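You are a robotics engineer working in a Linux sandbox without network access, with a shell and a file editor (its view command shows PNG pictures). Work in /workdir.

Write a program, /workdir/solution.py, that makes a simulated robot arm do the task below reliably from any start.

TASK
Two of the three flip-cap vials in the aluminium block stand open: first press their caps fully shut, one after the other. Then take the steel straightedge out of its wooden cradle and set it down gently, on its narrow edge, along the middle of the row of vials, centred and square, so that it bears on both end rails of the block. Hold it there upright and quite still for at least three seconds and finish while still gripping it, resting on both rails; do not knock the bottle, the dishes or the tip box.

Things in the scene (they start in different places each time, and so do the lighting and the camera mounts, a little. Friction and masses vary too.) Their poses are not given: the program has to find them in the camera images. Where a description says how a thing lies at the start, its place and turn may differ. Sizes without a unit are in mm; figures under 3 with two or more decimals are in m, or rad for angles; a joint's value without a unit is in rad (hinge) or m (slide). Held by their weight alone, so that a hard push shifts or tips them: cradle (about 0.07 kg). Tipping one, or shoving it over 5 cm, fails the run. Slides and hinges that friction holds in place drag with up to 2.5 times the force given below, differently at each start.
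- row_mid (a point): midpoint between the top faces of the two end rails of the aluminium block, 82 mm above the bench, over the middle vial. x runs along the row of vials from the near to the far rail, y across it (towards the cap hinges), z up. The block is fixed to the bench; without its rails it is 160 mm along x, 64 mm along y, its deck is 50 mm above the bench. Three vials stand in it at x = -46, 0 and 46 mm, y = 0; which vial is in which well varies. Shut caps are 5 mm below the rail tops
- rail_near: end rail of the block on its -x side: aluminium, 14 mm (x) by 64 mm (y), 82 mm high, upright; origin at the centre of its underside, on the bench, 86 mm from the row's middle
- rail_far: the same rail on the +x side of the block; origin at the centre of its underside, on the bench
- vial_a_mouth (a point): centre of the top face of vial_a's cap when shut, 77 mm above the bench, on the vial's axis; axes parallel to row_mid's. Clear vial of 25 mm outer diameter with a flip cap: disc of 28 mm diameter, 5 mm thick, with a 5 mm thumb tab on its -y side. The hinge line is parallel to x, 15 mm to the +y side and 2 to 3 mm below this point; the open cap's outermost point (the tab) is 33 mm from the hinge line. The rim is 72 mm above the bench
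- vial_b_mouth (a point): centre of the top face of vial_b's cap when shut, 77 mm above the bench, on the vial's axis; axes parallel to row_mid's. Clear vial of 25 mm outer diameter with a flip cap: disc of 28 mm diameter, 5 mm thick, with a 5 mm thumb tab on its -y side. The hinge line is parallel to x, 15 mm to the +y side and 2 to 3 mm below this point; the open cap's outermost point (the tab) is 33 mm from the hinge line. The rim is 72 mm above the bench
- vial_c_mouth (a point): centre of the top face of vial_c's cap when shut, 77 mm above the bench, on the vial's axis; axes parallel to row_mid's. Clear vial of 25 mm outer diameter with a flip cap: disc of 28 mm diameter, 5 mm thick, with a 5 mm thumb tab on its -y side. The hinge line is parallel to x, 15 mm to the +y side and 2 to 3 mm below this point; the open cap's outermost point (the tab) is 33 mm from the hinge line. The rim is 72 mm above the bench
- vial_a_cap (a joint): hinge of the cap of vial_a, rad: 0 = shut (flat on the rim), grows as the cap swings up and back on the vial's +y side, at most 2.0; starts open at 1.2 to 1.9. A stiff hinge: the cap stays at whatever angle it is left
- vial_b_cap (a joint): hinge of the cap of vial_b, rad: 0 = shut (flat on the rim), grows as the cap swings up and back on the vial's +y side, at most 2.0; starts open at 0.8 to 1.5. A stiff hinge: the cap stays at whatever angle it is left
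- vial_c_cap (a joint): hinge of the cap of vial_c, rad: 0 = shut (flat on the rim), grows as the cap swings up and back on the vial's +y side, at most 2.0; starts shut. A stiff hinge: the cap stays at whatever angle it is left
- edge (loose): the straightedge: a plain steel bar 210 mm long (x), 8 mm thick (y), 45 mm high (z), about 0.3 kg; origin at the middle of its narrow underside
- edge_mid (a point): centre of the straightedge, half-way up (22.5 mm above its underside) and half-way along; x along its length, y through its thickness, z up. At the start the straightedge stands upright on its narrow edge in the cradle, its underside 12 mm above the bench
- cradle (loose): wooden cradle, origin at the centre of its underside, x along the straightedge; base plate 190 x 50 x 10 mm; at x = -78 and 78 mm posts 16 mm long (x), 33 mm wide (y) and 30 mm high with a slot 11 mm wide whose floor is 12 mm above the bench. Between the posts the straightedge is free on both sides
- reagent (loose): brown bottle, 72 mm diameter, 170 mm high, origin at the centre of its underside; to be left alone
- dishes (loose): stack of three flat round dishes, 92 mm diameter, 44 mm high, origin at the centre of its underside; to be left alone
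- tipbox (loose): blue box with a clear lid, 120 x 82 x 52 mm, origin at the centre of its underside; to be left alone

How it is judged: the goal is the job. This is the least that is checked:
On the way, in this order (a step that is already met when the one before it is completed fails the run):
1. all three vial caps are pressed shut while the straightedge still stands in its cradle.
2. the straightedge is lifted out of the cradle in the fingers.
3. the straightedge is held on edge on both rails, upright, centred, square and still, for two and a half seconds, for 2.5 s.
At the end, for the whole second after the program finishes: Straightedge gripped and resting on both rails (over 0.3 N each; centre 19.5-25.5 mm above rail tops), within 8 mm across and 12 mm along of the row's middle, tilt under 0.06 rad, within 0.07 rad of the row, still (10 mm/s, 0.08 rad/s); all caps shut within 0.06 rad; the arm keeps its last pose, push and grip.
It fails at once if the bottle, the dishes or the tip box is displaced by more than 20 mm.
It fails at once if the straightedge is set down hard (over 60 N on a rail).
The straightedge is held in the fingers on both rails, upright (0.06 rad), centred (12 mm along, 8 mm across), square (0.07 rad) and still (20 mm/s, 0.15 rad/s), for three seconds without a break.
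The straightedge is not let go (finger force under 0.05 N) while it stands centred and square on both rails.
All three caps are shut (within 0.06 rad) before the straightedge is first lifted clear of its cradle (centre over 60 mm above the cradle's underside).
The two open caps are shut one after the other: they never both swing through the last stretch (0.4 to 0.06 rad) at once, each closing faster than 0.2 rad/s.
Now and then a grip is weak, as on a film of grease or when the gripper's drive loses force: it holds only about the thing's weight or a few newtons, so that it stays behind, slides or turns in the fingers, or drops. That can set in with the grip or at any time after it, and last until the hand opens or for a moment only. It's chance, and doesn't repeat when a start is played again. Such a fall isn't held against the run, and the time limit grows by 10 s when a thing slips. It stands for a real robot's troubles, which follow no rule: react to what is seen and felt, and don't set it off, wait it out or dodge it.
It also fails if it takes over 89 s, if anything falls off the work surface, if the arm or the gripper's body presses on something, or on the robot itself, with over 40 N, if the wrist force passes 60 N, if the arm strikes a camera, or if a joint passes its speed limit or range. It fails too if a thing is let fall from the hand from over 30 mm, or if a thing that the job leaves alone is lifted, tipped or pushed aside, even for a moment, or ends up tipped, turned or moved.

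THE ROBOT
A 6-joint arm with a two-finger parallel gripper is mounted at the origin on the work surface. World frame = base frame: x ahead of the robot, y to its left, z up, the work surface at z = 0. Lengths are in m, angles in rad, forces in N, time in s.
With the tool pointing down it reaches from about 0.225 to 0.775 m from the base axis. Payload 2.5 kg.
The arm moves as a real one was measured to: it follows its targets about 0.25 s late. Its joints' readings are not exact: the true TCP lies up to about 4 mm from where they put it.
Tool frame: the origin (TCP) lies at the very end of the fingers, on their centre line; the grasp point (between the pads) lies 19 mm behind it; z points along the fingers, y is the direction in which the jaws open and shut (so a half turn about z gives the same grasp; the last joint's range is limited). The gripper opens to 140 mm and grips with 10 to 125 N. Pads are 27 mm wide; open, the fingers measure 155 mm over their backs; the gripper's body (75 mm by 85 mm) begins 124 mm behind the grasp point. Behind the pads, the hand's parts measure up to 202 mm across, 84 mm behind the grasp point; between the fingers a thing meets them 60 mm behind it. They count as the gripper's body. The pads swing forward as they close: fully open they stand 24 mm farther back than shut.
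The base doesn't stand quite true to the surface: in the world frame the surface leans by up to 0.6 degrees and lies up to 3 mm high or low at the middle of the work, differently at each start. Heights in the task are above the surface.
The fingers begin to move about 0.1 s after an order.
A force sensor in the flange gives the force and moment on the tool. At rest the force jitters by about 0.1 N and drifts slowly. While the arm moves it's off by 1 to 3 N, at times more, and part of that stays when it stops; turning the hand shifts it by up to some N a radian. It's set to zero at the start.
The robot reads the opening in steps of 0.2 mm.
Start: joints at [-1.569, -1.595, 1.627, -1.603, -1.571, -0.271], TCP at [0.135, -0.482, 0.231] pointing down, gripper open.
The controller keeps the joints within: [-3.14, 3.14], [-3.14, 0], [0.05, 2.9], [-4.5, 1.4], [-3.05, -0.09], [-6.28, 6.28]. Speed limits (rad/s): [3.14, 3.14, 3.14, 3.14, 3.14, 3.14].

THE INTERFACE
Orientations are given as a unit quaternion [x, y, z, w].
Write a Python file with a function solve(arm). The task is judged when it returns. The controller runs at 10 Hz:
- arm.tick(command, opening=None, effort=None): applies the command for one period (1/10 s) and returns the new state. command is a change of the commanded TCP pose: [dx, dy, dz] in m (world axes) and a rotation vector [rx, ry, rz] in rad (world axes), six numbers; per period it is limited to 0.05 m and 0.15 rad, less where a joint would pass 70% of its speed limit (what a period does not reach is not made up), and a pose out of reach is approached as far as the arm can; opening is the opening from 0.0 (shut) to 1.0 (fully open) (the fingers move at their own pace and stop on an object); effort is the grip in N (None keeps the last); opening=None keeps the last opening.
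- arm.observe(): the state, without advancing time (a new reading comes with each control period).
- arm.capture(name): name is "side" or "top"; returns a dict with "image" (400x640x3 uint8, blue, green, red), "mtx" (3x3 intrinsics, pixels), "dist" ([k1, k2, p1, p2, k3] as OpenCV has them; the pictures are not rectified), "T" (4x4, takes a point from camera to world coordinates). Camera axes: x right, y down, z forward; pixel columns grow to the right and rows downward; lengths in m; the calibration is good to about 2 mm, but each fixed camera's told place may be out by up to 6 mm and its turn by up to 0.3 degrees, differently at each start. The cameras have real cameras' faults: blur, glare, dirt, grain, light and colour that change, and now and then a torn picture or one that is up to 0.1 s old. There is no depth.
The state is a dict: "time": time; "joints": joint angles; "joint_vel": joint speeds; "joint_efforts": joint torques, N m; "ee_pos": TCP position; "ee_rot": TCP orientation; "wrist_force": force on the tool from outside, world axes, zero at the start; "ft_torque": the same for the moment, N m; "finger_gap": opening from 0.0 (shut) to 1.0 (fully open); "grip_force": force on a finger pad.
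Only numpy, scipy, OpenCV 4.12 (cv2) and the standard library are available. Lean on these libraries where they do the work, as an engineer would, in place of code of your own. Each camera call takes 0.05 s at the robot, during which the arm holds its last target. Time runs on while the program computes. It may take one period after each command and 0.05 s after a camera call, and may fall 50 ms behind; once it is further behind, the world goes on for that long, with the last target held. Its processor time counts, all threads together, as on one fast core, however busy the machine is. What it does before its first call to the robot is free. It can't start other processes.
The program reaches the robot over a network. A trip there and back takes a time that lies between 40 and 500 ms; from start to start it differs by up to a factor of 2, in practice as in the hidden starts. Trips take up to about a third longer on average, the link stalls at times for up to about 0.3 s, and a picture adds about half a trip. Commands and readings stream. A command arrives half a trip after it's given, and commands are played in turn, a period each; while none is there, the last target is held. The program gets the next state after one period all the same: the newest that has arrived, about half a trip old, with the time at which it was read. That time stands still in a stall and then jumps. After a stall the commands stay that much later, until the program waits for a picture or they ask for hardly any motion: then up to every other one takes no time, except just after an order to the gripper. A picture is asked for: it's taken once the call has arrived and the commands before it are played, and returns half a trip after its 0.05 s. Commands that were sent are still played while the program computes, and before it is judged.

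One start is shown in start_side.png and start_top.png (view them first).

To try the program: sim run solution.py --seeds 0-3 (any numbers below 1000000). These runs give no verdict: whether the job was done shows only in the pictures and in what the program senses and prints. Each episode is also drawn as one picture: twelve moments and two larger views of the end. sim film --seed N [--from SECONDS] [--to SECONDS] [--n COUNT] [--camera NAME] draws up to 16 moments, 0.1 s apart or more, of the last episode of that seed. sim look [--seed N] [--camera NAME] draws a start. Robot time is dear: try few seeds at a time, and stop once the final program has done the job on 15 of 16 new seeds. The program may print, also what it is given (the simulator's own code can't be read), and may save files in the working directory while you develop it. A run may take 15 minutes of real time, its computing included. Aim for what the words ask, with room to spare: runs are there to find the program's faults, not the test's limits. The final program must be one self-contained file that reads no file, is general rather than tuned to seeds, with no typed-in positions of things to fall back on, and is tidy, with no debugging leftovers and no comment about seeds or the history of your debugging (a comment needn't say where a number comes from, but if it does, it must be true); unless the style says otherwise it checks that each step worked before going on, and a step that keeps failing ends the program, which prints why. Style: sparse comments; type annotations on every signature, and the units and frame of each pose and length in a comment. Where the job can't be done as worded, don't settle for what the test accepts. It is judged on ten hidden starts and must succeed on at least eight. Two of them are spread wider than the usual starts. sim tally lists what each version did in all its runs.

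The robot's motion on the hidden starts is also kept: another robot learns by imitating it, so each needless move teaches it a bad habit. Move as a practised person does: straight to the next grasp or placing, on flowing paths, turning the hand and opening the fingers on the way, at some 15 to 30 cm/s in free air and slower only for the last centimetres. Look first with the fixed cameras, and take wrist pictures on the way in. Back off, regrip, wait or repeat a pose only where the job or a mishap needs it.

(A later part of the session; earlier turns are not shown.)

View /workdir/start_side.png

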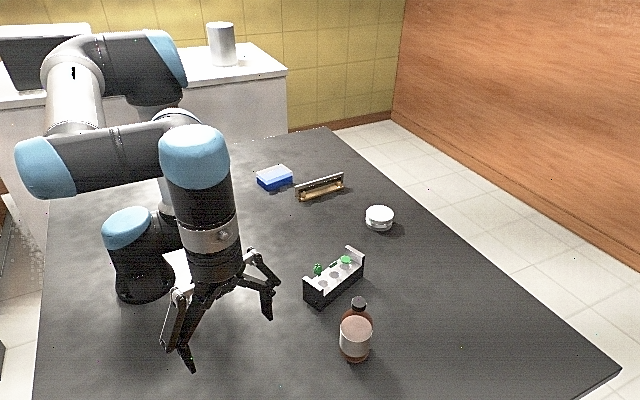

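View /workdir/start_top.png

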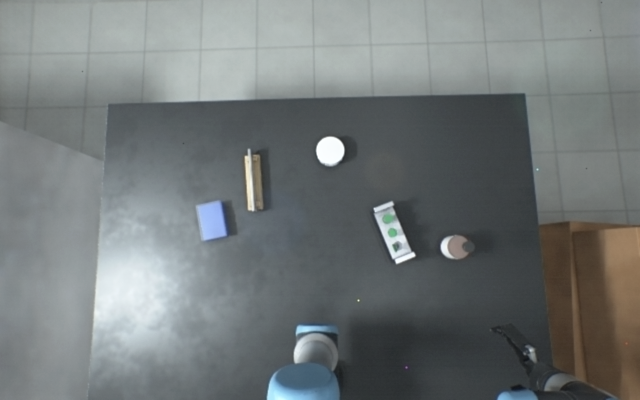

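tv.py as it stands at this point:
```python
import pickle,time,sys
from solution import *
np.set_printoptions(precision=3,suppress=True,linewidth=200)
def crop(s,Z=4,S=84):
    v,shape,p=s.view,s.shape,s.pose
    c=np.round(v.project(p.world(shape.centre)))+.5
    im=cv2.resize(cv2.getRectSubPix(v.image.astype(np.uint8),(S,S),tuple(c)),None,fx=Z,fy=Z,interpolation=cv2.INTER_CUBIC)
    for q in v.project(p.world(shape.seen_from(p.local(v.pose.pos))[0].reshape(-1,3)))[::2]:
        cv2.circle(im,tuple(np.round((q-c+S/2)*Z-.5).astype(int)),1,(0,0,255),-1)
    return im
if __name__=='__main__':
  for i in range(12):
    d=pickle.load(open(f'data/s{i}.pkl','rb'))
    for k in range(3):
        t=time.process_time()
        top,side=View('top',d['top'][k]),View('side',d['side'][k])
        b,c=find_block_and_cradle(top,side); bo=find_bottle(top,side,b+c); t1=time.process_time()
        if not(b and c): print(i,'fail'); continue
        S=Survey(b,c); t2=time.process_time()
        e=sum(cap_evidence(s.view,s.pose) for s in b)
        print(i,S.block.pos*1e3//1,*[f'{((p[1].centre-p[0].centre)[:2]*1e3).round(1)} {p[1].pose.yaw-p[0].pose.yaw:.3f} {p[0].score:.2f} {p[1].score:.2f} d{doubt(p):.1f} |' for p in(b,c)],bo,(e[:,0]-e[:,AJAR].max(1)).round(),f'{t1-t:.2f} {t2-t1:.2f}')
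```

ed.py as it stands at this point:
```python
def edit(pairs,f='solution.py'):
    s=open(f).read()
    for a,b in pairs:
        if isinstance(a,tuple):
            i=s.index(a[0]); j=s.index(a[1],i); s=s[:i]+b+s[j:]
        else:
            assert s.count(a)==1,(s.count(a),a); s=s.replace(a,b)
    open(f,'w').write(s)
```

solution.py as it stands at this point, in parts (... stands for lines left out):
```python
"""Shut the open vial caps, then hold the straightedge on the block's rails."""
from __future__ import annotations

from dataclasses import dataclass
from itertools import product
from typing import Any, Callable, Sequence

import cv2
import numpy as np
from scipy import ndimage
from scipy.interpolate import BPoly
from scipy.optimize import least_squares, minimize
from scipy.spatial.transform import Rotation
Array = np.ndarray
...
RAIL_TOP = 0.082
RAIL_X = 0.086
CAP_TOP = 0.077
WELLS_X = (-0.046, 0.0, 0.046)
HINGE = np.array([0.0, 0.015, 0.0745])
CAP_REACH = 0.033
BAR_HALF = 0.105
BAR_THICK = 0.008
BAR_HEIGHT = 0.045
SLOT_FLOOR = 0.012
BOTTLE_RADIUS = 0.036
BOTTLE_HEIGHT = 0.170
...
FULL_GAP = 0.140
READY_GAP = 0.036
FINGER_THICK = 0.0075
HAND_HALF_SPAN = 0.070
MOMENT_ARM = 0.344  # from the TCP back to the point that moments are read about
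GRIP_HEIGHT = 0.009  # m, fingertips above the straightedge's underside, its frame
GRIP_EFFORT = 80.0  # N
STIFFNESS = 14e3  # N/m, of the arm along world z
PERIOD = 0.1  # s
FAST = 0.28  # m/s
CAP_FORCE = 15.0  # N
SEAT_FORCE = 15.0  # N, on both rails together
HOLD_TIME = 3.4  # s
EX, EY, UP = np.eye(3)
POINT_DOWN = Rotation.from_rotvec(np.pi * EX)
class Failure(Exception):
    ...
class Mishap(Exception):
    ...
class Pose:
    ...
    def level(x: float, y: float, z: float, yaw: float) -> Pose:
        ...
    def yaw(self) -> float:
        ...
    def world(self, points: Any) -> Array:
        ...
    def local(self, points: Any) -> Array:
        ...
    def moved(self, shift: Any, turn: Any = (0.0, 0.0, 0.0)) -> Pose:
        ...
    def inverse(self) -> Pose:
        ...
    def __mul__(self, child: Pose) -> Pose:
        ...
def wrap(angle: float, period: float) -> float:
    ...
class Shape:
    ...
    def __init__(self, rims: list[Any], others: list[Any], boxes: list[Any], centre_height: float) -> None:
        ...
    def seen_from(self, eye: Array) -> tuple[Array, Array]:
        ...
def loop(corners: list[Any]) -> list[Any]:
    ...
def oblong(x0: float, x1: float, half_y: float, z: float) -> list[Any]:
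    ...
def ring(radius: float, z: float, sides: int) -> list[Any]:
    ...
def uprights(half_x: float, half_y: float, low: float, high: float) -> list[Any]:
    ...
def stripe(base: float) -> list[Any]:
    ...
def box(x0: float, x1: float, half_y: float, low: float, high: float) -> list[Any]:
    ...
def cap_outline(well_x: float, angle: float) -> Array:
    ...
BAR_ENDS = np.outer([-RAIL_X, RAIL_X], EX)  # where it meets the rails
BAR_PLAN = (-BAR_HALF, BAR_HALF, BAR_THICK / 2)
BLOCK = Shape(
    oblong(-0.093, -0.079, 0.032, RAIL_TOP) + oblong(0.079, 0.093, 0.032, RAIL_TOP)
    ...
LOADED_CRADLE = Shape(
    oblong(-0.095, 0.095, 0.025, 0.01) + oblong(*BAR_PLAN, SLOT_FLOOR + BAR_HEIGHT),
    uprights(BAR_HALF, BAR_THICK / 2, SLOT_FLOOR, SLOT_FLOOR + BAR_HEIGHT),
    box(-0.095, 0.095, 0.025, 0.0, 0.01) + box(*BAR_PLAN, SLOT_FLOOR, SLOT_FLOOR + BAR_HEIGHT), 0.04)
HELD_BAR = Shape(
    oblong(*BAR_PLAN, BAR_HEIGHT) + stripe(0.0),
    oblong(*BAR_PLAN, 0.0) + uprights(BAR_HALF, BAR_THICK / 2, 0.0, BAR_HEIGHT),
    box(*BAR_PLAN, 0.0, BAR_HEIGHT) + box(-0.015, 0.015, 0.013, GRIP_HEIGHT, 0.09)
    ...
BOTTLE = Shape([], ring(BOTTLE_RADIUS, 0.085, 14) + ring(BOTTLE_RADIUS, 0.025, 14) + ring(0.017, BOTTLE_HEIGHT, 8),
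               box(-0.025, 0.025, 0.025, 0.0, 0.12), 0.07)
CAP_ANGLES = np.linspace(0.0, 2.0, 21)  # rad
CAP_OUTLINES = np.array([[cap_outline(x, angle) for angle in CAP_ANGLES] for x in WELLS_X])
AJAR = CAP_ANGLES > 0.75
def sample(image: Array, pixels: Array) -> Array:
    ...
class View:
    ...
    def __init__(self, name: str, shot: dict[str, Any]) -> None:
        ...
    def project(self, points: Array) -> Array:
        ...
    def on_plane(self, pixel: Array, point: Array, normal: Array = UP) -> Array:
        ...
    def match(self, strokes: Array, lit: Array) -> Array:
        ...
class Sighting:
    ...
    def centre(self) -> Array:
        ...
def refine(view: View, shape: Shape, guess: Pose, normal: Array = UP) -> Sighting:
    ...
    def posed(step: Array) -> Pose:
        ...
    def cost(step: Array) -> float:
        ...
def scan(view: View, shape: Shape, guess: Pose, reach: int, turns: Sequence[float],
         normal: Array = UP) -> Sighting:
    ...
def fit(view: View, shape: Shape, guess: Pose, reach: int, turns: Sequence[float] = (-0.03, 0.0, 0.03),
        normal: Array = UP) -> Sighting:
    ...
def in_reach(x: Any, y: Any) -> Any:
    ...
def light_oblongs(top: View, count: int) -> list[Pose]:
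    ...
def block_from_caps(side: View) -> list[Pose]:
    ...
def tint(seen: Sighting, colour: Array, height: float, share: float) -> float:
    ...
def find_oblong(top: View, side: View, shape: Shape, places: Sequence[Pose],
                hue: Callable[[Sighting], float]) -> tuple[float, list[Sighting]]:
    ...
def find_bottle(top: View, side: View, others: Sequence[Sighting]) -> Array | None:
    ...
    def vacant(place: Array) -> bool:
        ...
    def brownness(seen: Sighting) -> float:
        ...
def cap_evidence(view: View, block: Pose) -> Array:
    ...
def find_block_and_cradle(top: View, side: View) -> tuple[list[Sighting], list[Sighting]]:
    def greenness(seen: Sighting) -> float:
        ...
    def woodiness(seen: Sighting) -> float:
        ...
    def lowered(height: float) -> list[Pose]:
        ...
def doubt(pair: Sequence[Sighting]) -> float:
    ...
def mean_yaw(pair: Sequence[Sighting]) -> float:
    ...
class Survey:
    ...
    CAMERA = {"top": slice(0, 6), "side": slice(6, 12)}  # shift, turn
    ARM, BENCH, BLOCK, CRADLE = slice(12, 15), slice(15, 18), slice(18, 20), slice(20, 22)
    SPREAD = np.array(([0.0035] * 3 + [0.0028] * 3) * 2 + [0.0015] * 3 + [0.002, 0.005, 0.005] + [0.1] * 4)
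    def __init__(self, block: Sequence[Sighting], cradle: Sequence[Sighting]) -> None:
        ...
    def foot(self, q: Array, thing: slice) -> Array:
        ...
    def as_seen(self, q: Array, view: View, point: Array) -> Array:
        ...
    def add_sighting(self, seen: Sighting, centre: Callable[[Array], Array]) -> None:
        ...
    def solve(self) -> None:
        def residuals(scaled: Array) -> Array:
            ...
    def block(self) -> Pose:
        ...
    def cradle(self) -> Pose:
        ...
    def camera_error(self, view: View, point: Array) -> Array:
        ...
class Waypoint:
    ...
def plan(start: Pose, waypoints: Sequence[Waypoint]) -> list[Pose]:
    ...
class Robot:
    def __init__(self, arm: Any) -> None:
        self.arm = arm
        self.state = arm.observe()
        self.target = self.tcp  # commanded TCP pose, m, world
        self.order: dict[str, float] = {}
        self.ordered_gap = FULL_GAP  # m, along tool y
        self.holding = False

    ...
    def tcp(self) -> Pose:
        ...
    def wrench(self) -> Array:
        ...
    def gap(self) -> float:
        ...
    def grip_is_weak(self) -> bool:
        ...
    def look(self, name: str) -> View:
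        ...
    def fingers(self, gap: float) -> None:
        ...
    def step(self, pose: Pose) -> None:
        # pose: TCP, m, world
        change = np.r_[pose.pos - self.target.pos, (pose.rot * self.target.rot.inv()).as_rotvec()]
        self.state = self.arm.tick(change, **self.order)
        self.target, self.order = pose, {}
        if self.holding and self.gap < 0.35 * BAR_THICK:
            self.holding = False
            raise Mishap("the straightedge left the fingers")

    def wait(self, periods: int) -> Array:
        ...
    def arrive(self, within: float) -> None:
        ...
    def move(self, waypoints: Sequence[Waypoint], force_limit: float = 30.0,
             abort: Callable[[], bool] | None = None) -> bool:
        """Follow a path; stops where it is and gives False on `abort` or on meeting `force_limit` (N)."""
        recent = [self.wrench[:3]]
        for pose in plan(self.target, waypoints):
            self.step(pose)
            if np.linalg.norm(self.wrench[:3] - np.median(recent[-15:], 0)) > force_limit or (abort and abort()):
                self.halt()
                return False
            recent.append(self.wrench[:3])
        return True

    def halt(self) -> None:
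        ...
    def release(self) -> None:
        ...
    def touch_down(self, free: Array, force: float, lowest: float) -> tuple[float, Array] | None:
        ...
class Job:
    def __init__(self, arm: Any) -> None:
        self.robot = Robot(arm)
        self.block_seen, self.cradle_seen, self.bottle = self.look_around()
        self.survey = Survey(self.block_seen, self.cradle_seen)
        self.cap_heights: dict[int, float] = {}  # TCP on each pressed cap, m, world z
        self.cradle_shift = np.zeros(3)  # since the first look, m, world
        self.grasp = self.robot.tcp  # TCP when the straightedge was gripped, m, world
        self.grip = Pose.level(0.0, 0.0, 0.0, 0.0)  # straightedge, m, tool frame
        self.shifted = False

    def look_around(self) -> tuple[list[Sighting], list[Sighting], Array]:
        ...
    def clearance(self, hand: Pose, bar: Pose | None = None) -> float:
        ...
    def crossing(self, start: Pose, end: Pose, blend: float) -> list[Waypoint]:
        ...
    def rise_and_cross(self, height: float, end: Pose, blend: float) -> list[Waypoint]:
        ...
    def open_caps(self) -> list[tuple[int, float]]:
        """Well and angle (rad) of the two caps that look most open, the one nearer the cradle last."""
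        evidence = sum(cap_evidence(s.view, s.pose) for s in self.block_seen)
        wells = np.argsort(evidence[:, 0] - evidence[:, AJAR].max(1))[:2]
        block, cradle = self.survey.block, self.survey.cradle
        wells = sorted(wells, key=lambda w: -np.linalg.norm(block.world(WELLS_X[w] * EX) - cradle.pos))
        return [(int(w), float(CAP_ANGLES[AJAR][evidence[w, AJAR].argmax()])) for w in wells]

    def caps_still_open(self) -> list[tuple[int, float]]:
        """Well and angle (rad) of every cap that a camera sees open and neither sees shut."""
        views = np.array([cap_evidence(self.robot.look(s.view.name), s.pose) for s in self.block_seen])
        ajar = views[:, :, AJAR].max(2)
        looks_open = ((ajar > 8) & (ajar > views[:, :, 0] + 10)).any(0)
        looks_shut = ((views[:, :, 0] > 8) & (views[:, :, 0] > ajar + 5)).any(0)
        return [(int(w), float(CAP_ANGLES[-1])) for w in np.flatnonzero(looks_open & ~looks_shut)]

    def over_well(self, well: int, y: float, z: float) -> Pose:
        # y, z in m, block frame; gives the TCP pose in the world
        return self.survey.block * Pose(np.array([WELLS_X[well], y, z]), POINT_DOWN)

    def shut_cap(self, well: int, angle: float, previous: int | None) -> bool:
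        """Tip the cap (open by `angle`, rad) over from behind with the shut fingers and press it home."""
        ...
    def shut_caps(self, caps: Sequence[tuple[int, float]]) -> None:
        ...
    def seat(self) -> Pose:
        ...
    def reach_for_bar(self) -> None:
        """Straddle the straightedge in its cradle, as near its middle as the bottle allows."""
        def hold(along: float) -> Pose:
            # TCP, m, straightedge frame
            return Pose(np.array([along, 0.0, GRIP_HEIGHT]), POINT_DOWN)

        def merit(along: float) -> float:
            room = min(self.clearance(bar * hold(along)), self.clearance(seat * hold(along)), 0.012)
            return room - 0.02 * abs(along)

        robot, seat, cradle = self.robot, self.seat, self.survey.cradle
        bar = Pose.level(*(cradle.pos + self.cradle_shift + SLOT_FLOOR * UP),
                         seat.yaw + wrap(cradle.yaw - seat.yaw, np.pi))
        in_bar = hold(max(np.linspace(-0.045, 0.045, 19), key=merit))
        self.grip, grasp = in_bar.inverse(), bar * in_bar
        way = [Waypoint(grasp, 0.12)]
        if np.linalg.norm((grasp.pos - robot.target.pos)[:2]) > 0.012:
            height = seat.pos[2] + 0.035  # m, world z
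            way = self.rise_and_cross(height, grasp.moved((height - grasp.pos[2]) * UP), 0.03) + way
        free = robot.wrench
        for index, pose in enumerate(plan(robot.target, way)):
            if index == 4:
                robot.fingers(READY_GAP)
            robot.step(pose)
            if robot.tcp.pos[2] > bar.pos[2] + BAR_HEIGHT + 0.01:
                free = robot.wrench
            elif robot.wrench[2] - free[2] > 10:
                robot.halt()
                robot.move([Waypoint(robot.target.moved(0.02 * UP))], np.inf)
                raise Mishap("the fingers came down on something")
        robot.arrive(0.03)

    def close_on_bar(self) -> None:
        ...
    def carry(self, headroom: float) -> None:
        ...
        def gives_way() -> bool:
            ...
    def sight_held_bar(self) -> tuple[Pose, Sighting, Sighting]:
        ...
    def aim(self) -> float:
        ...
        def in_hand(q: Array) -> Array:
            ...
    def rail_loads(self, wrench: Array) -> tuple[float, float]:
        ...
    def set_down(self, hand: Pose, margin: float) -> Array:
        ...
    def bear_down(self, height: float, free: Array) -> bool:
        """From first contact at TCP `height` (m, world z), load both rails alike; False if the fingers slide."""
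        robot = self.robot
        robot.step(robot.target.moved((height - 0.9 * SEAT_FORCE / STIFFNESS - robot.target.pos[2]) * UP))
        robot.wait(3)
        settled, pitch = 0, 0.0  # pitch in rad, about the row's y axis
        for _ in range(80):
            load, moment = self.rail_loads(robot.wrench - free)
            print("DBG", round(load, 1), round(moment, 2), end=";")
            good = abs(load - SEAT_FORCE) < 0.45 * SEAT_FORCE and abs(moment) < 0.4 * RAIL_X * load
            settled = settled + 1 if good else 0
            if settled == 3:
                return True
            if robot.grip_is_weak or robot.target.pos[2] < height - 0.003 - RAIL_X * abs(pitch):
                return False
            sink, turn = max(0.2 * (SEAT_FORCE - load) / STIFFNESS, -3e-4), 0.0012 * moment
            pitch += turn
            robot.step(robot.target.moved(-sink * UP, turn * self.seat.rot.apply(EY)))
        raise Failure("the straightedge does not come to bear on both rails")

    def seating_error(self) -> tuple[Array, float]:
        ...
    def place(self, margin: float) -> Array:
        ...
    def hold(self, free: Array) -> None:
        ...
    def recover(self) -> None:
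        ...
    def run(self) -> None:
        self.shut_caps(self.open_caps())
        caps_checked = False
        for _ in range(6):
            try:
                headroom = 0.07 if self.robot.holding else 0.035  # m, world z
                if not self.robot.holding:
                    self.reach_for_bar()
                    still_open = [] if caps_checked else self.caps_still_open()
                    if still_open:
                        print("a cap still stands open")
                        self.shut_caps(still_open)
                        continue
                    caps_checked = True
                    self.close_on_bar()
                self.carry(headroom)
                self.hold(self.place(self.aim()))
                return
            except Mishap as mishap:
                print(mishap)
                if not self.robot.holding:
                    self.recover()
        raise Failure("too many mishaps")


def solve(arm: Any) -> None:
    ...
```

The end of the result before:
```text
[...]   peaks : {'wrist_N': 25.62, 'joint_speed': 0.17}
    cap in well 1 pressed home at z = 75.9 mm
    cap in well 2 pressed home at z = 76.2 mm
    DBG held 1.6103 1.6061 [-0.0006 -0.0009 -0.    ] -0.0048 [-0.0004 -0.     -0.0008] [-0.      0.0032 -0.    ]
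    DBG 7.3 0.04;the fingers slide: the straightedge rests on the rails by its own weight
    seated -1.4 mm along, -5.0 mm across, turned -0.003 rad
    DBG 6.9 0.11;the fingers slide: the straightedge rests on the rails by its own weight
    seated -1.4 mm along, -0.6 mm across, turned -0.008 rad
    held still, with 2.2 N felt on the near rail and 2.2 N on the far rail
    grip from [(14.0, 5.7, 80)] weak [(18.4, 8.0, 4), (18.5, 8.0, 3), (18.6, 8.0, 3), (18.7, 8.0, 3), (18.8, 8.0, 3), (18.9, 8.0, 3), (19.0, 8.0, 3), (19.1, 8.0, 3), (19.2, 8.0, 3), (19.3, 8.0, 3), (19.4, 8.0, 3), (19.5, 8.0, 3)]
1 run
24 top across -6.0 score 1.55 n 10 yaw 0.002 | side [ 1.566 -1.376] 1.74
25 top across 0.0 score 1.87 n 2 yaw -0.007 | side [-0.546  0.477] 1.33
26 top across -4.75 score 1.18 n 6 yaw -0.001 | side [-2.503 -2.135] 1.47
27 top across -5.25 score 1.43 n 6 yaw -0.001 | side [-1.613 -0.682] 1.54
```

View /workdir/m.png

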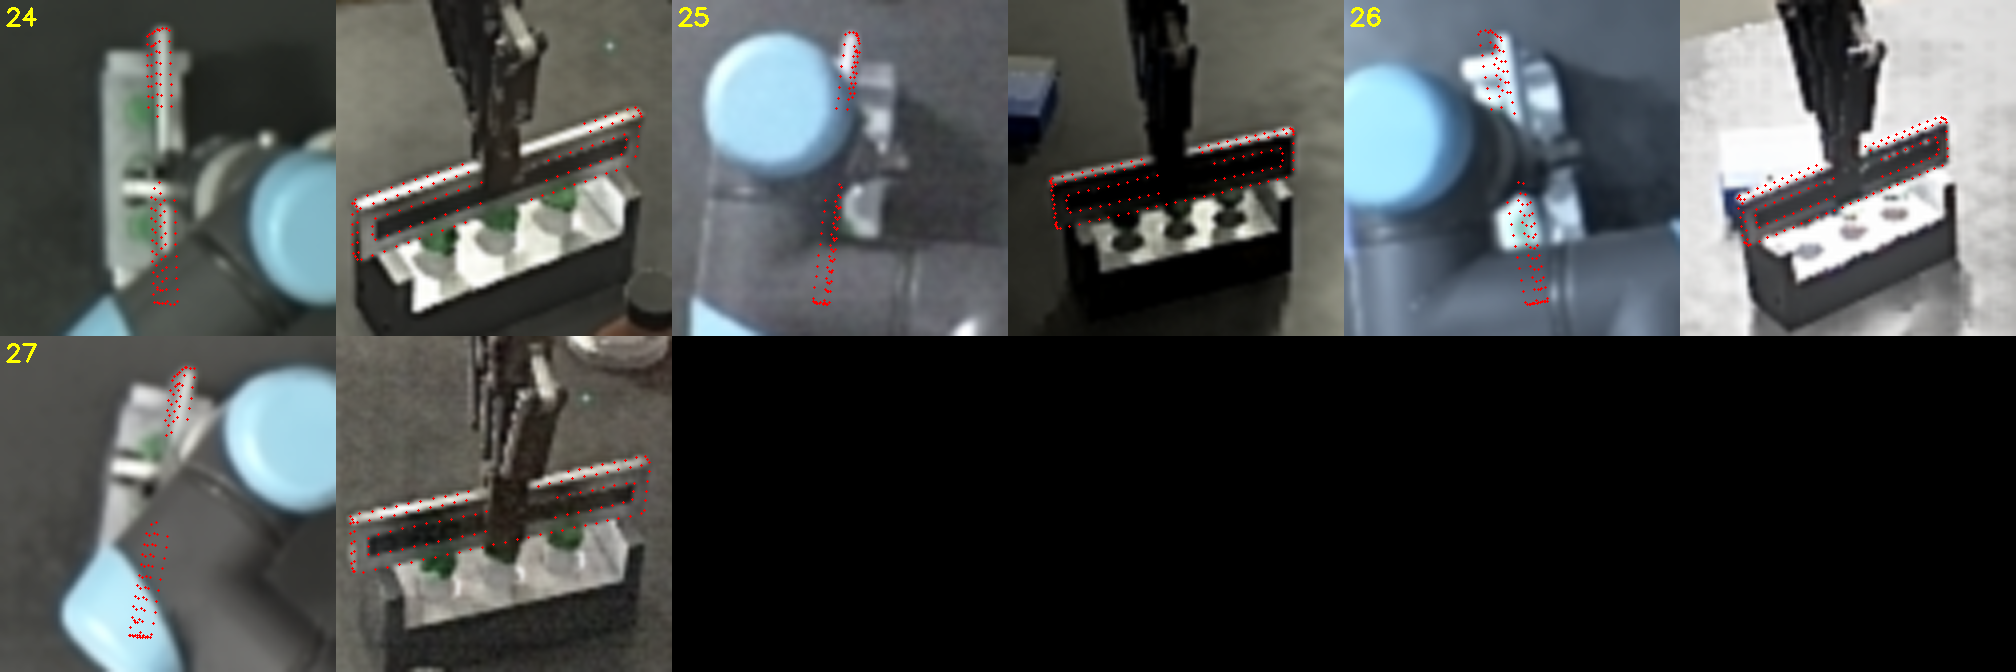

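```bash
cd /workdir; cat > tk.py <<'E'
from tv import *
t=[]
for i in sys.argv[1:]:
    s0,T,P=pickle.load(open(f'data/r{i}.pkl','rb'))
    n=[p for p in P if p[1]==0]
    b=find_block_and_cradle(View('top',n[0][3]),View('side',n[1][3]))[0]
    e0=sum(cap_evidence(s.view,s.pose) for s in b); o=[i,len(n),(e0[:,0]-e0[:,AJAR].max(1)).round()]
    for s,p in zip(b,P[len(n):]):
        v=View(p[0],p[3]); e=cap_evidence(v,s.pose); o+=['|',e[:,0].round(),e[:,AJAR].max(1).round()]
        if int(i)>21: t.append(crop(Sighting(v,BLOCK,s.pose,0)))
    print(*o)
cv2.imwrite('m.png',np.vstack([np.hstack(t[i:i+6]) for i in range(0,len(t),6)]))
E
python3 tk.py $(seq 4 27)
```

View /workdir/m.png

```text
4 2 [ 30. -54. -24.] | [33. 33. 33.] [18. 18. 19.] | [-4. 24. -2.] [-10.  10.  -3.]
5 2 [-52.  -5. -54.] | [34. 33. 35.] [28. 26. 26.] | [-20. -16. -23.] [-9. -9. -9.]
6 2 [-17. -69.  29.] | [34. 34. 34.] [14. 15. 16.] | [20. 17. 20.] [-3. -6. 10.]
7 2 [-69.  25. -24.] | [ 33. -26. -26.] [31. -6. -8.] | [26. 27. 28.] [ 5. 11.  8.]
8 2 [ -6. -72.  29.] | [34. 33. 35.] [20. 19. 19.] | [-14. -16.  -8.] [-4. -5. -3.]
9 2 [-29. -57.  32.] | [34. 37. 37.] [34. 35. 37.] | [33. 29. 39.] [ 0. -2.  8.]
10 2 [ 29. -53. -45.] | [30. 32. 33.] [13. 15. 16.] | [-10. -12. -15.] [27. -9. -4.]
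11 8 [ 14. -33. -50.] | [-14. -24.  -3.] [-8. -8. -8.] | [-14. -14. -14.] [-10. -10. -10.]
12 2 [-57. -61.   7.] | [38. 37. 38.] [32. 31. 32.] | [32. 24. 18.] [7. 5. 2.]
13 2 [-45. -63.  -5.] | [34. 35. 36.] [27. 27. 28.] | [-21. -23. -13.] [-10.  -8.   2.]
14 2 [ -6. -39. -73.] | [38. 38. 37.] [35. 36. 35.] | [-15. -14. -10.] [-8. -8. -7.]
15 2 [-27. -33.  34.] | [34. 34. 33.] [20. 20. 19.] | [ 24.  21. -17.] [  5.   3. -10.]
16 2 [-77.   5. -43.] | [36. 34. 37.] [29. 26. 30.] | [34.  8.  1.] [ 4. -4. -3.]
17 2 [-66. -32.  30.] | [31. 33. 33.] [13. 15. 17.] | [ 13. -11. -10.] [-7. -1. -8.]
18 2 [-68. -71.  13.] | [32. 32. 31.] [29. 27. 26.] | [-23. -17.   9.] [-10. -11.  -8.]
19 2 [ 37. -49. -89.] | [34. 35. 34.] [31. 30. 28.] | [36. 38. 40.] [4. 7. 8.]
20 2 [-95. -37.  37.] | [31. 32. 31.] [30. 31. 29.] | [46. 45. 43.] [ 9. 10.  8.]
21 2 [ 30. -23. -70.] | [31. 34. 35.] [12. 18. 20.] | [ 8. 21. 15.] [-2.  8. -1.]
22 2 [ 27. -38. -41.] | [33. 37. 30.] [25. 29. 20.] | [29. 28. 22.] [11.  9.  4.]
23 2 [ 29. -75. -30.] | [34. 35. 36.] [19. 20. 22.] | [22. 21. 21.] [8. 9. 9.]
24 2 [-76.  33. -66.] | [32. 31. 29.] [32. 31. 30.] | [43. 41. 41.] [8. 7. 8.]
25 2 [-12. -69.  28.] | [34. 33. 34.] [23. 21. 23.] | [ 26.  23. -15.] [ 8.  6. -9.]
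26 2 [-25. -46.  11.] | [-10.  34.  32.] [ 4. 19. 17.] | [ 12. -13. -14.] [13. -8. -8.]
27 2 [ 35. -56. -65.] | [35. 34. 34.] [33. 33. 33.] | [41. 39. 39.] [8. 8. 8.]
```

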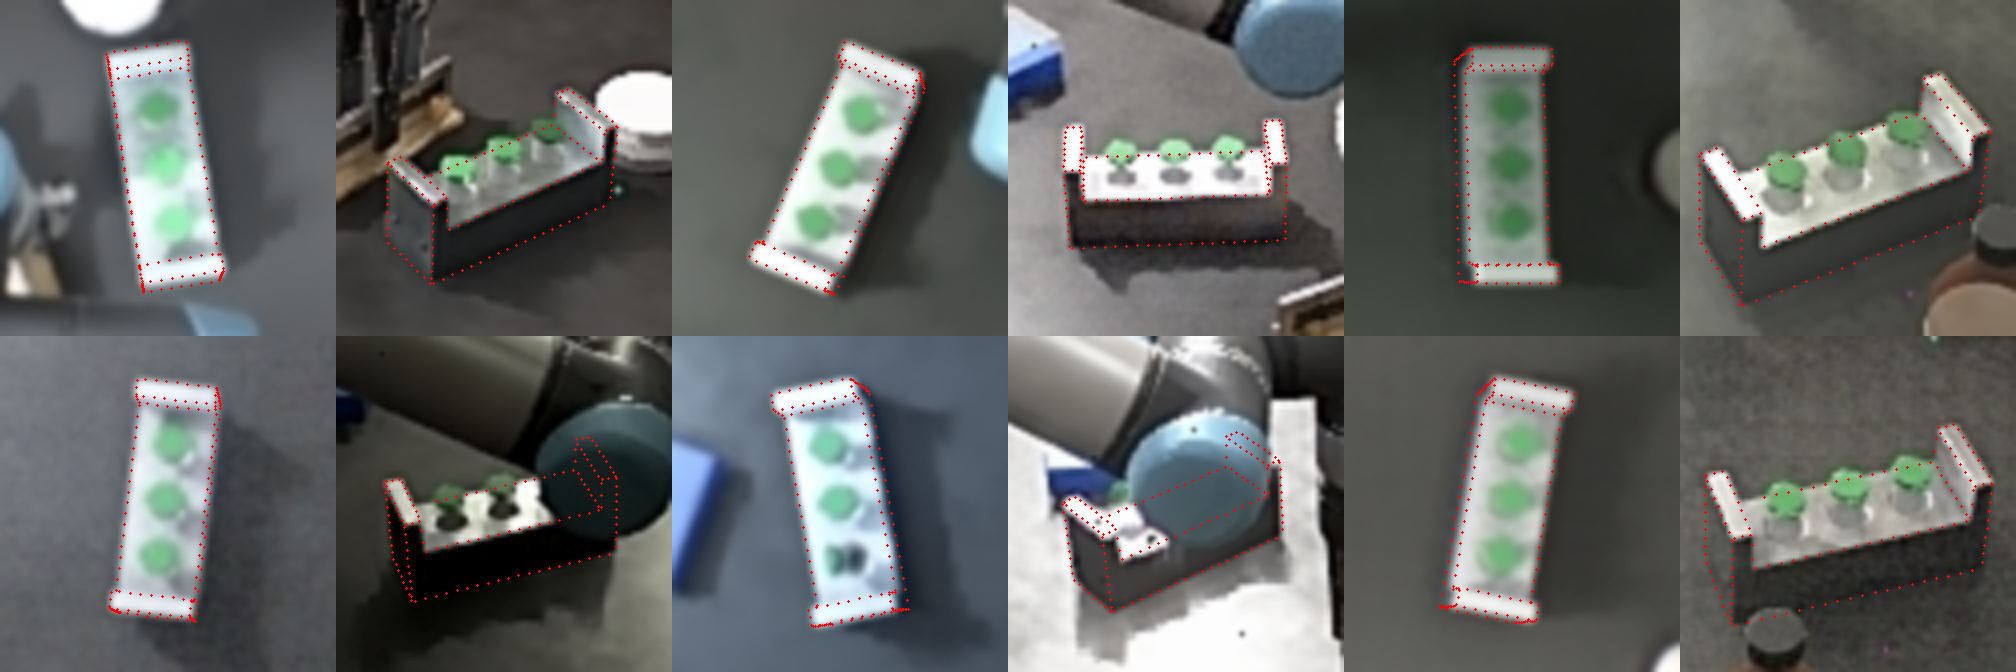

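```bash
cd /workdir; python3 - <<'E'
from ed import edit
edit([
("        wells = np.argsort(evidence[:, 0] - evidence[:, AJAR].max(1))[:2]\n",'''        shutness = evidence[:, 0] - evidence[:, AJAR].max(1)
        *wells, third = np.argsort(shutness)
        if shutness[third] > 5:
            self.shut_at_start.add(int(third))
'''),
("        self.cradle_shift = np.zeros","        self.shut_at_start: set[int] = set()\n        self.pressed_again: set[int] = set()\n        self.cradle_shift = np.zeros"),
(("    def caps_still_open","    def over_well"),'''    def doubtful_caps(self) -> list[tuple[int, float]]:
        """Well and assumed angle (rad) of caps not seen shut; where the view is blocked, touch counts."""
        views = np.array([cap_evidence(self.robot.look(s.view.name), s.pose) for s in self.block_seen])
        flat, ajar = views[:, :, 0], views[:, :, AJAR].max(2)
        top, side = (flat > 15) & (flat > 0.8 * flat.max(1, keepdims=True)) & (flat > ajar - 3)
        known = self.pressed_again if top.sum() == 2 else self.shut_at_start | set(self.cap_heights)
        wells = [well for well in range(3) if not (top[well] or side[well] or well in known)]
        self.pressed_again.update(wells)
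        return [(well, CAP_ANGLES[-1]) for well in wells]

'''),
('''still_open = [] if caps_checked else self.caps_still_open()
                    if still_open:
                        print("a cap still stands open")
                        self.shut_caps(still_open)''','''doubtful = [] if caps_checked else self.doubtful_caps()
                    if doubtful:
                        print("a cap does not look shut")
                        self.shut_caps(doubtful)'''),
(("        free = robot.wrench\n        robot.move([Waypoint(hand.moved(margin","        robot.step(robot.target.moved((height - 0.9"),'''        lowest = hand.pos[2] - min(margin + 0.003, 0.009)  # m, world z
        robot.move([Waypoint(hand.moved(margin * UP), 0.07)], 6.0)
        free = np.median(robot.recent, 0)
        touch = robot.touch_down(free, 3.5, lowest)
        if touch is not None:
            height, free = touch
            if self.bear_down(height, lowest, free):
                return free
        print("the fingers slide: the straightedge rests on the rails by its own weight")
        return free

    def bear_down(self, height: float, lowest: float, free: Array) -> bool:
        """Load both rails alike from first contact at `height`; False if the fingers slide.

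        `height` and `lowest` are of the TCP, in m, world z.
        """
        robot = self.robot
'''),
("        settled, pitch = 0, 0.0  # pitch in rad, about the row's y axis\n        for _ in range(80):","        settled = 0\n        for _ in range(120):"),
("            pitch += turn\n",""),
("if robot.grip_is_weak or robot.target.pos[2] < height - 0.003 - RAIL_X * abs(pitch):","if robot.tcp.pos[2] < (max(lowest, height - 0.003) if robot.grip_is_weak and load > 3 else lowest):"),
("0.0012 * moment\n","0.002 * moment * (load > 3)\n"),
("        self.target, self.order = pose, {}\n","        self.target, self.order = pose, {}\n        self.recent.append(self.wrench)\n"),
("        self.order: dict","        self.recent = deque([self.wrench], maxlen=5)\n        self.order: dict"),
("from dataclasses","from collections import deque\nfrom dataclasses"),
("        recent = [self.wrench[:3]]","        forces = [self.wrench[:3]]"),("recent[-15:]","forces[-15:]"),("            recent.append(self.wrench[:3])","            forces.append(self.wrench[:3])"),
])
E
run(){ echo "== $1"; (cat solution.py; echo "MODE='$1'"; cat inject.py) > inj.py; bash go2.sh $2; }; run behind 26; run hover 28; run small 29
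cat > tp.py <<'E'
# offline: bottle clearance of the planned paths (with lag) over wide random layouts
from solution import *
import types
rng=np.random.default_rng(0); out=[]
class A:
    def __init__(s): s.c=Pose(np.array([.135,-.482,.231]),Rotation.from_quat([.7967,-.6044,0,0])); s.p=s.c; s.q=[s.c]*2; s.log=[]; s.mx=0
    def observe(s): return dict(time=0,ee_pos=s.p.pos,ee_rot=s.p.rot.as_quat(),wrist_force=np.array([0,0,max(0,.077-s.p.pos[2])*3e4*s.cap]),ft_torque=np.zeros(3),finger_gap=.04,grip_force=80)
    def tick(s,d,**k):
        s.mx=max(s.mx,np.linalg.norm(d[:3])/.05,np.linalg.norm(d[3:])/.15); s.c=s.c.moved(d[:3],d[3:]); s.q.append(s.c); t=s.q.pop(0)
        s.p=s.p.moved(.5*(t.pos-s.p.pos),.5*(t.rot*s.p.rot.inv()).as_rotvec()); s.log.append(s.p); return s.observe()
import io,contextlib
while len(out)<250:
    B=Pose.level(rng.uniform(.42,.68),rng.uniform(-.33,.33),0,rng.uniform(-.8,.8)); C=Pose.level(rng.uniform(.38,.68),rng.uniform(-.35,.33),0,rng.uniform(-1.3,1.3)); b=np.array([rng.uniform(.32,.5),rng.uniform(-.48,-.33),0])
    dist=lambda P,h:np.linalg.norm(np.maximum(abs(P.local(b)[:2])-h,0))-.036
    if np.linalg.norm(B.pos-C.pos)<.17 or min(dist(B,[.093,.032]),dist(C,[.105,.025]))<.025 or min(B.pos[1],C.pos[1])>-.2: continue
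    a=A(); a.cap=1; j=Job.__new__(Job); j.robot=Robot(a); j.bottle=b; j.survey=types.SimpleNamespace(block=B,cradle=C,solve=lambda:0); j.cap_heights={}; j.cradle_shift=np.zeros(3)
    with contextlib.redirect_stdout(io.StringIO()): j.shut_caps([(0,1.9),(2,1.)])
    a.cap=0; j.reach_for_bar(); j.close_on_bar(); n=len(a.log); j.carry(.035)
    hand=np.array([(x,y*w,-z) for x in(-.018,.018) for y in np.linspace(-1,1,7) for z,w in((0,.026),(.04,.03),(.07,.06),(.103,.07),(.14,.06))]); bar=np.array([(x,0,z) for x in np.linspace(-.105,.105,15) for z in(0,.045)])
    def d(P): return np.maximum(np.hypot(*(P-b)[:,:2].T)-.036,P[:,2]-.17).min()
    ds=[min(d(p.world(hand)),d((p*j.grip).world(bar)) if i>=n else 1) for i,p in enumerate(a.log)]
    out.append((min(ds),np.argmin(ds),n,len(ds),a.mx,min(np.hypot(*p.pos[:2]) for p in a.log),j.grip.pos[0],dist(B,[.093,.032]),dist(C,[.105,.025])))
o=np.array(sorted(out)); print(o[:8].round(3)); print(o[:,4].max(),o[:,5].min(),(abs(o[:,6])>1e-3).mean())
E
python3 tp.py
```

```text
== behind
seed 26: ran (35.27 s, 0.49 s of it while the program computed)
  peaks : {'wrist_N': 35.84, 'joint_speed': 0.26}
    cap in well 1 pressed home at z = 72.7 mm
    a cap does not look shut
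    cap in well 0 pressed home at z = 72.8 mm
    the straightedge left the fingers
    DBG recover 1.8114 1.8893 [-0.0001  0.0002  0.    ]
    DBG held 1.3445 1.3460 [ 0.0024 -0.0005  0.    ] 0.0021 [ 0.0027 -0.     -0.0003] [ 0.      0.0014 -0.    ]
    DBG 15.2 0.21;DBG 14.2 0.11;DBG 13.9 0.06;seated -0.3 mm along, -0.1 mm across, turned -0.004 rad
    held still, with 7.2 N felt on the near rail and 6.5 N on the far rail
    grip from [(19.9, 5.5, 80)] weak []
1 run
== hover
seed 28: ran (26.77 s, 0.56 s of it while the program computed)
  peaks : {'wrist_N': 27.45, 'joint_speed': 0.43}
    cap in well 0 pressed home at z = 78.3 mm
    cap in well 2 pressed home at z = 78.6 mm
    DBG held 1.1337 1.1332 [-0.0053  0.0011 -0.    ] -0.0082 [-0.0053  0.      0.0006] [-0.      0.0051 -0.    ]
    DBG 5.8 -0.03;DBG 4.3 0.06;DBG 3.6 0.14;DBG 3.6 0.09;DBG 4.7 0.01;DBG 6.1 -0.05;DBG 8.8 -0.0;DBG 9.0 -0.19;DBG 9.0 -0.06;seated -1.7 mm along, 0.8 mm across, turned 0.000 rad
    held still, with 5.3 N felt on the near rail and 4.7 N on the far rail
    grip from [(14.0, 5.4, 79)] weak [(17.7, 8.0, 3), (17.8, 8.0, 2), (17.9, 8.0, 2), (18.0, 8.0, 2), (18.1, 8.0, 2), (18.2, 8.0, 2), (18.3, 8.0, 2), (18.4, 8.0, 2), (18.5, 8.0, 2), (18.6, 8.0, 2), (18.7, 8.0, 2), (18.8, 8.0, 2)]
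1 run
== small
seed 29: ran (27.57 s, 0.61 s of it while the program computed)
  peaks : {'wrist_N': 24.56, 'joint_speed': 0.21}
    cap in well 2 pressed home at z = 75.3 mm
    cap in well 1 pressed home at z = 75.2 mm
    DBG held 1.1268 1.1520 [ 0.001  -0.0071 -0.    ] -0.0384 [ 0.0018  0.     -0.0049] [-0.      0.0308  0.    ]
    DBG 5.6 -0.5;DBG 5.2 -0.39;DBG 5.2 -0.39;DBG 5.2 -0.37;DBG 5.7 -0.61;DBG 6.5 -0.57;DBG 6.6 -0.57;DBG 6.9 -0.57;DBG 6.5 -0.59;DBG 6.4 -0.67;DBG 6.6 -0.55;DBG 6.7 -0.4;DBG 7.0 -0.66;DBG 6.7 -0.61;DBG 6.4 -0.67;DBG 6.6 -0.4;DBG 8.2 -0.55;DBG 8.6 -0.52;DBG 10.6 -0.23;DBG 11.4 -0.31;DBG 12.3 -0.3;seated 1.0 mm along, 3.4 mm across, turned -0.012 rad
    held still, with 7.4 N felt on the near rail and 8.1 N on the far rail
    grip from [(14.3, 5.2, 79)] weak []
1 run
[[ -0.004  55.    122.    154.      0.578   0.41    0.      0.027   0.499]
 [  0.002  53.    114.    141.      0.605   0.422  -0.02    0.034   0.273]
 [  0.004  56.    128.    165.      0.528   0.475  -0.01    0.033   0.501]
 [  0.005  85.    117.    146.      0.556   0.42    0.035   0.037   0.474]
 [  0.005  84.    118.    147.      0.538   0.44    0.02    0.038   0.467]
 [  0.008  49.    115.    144.      0.588   0.454  -0.04    0.038   0.408]
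 [  0.008  51.    121.    154.      0.598   0.449  -0.02    0.045   0.611]
 [  0.011 141.    136.    169.      0.558   0.327   0.03    0.565   0.047]]
0.7777295794868623 0.264352336836615 0.044
```

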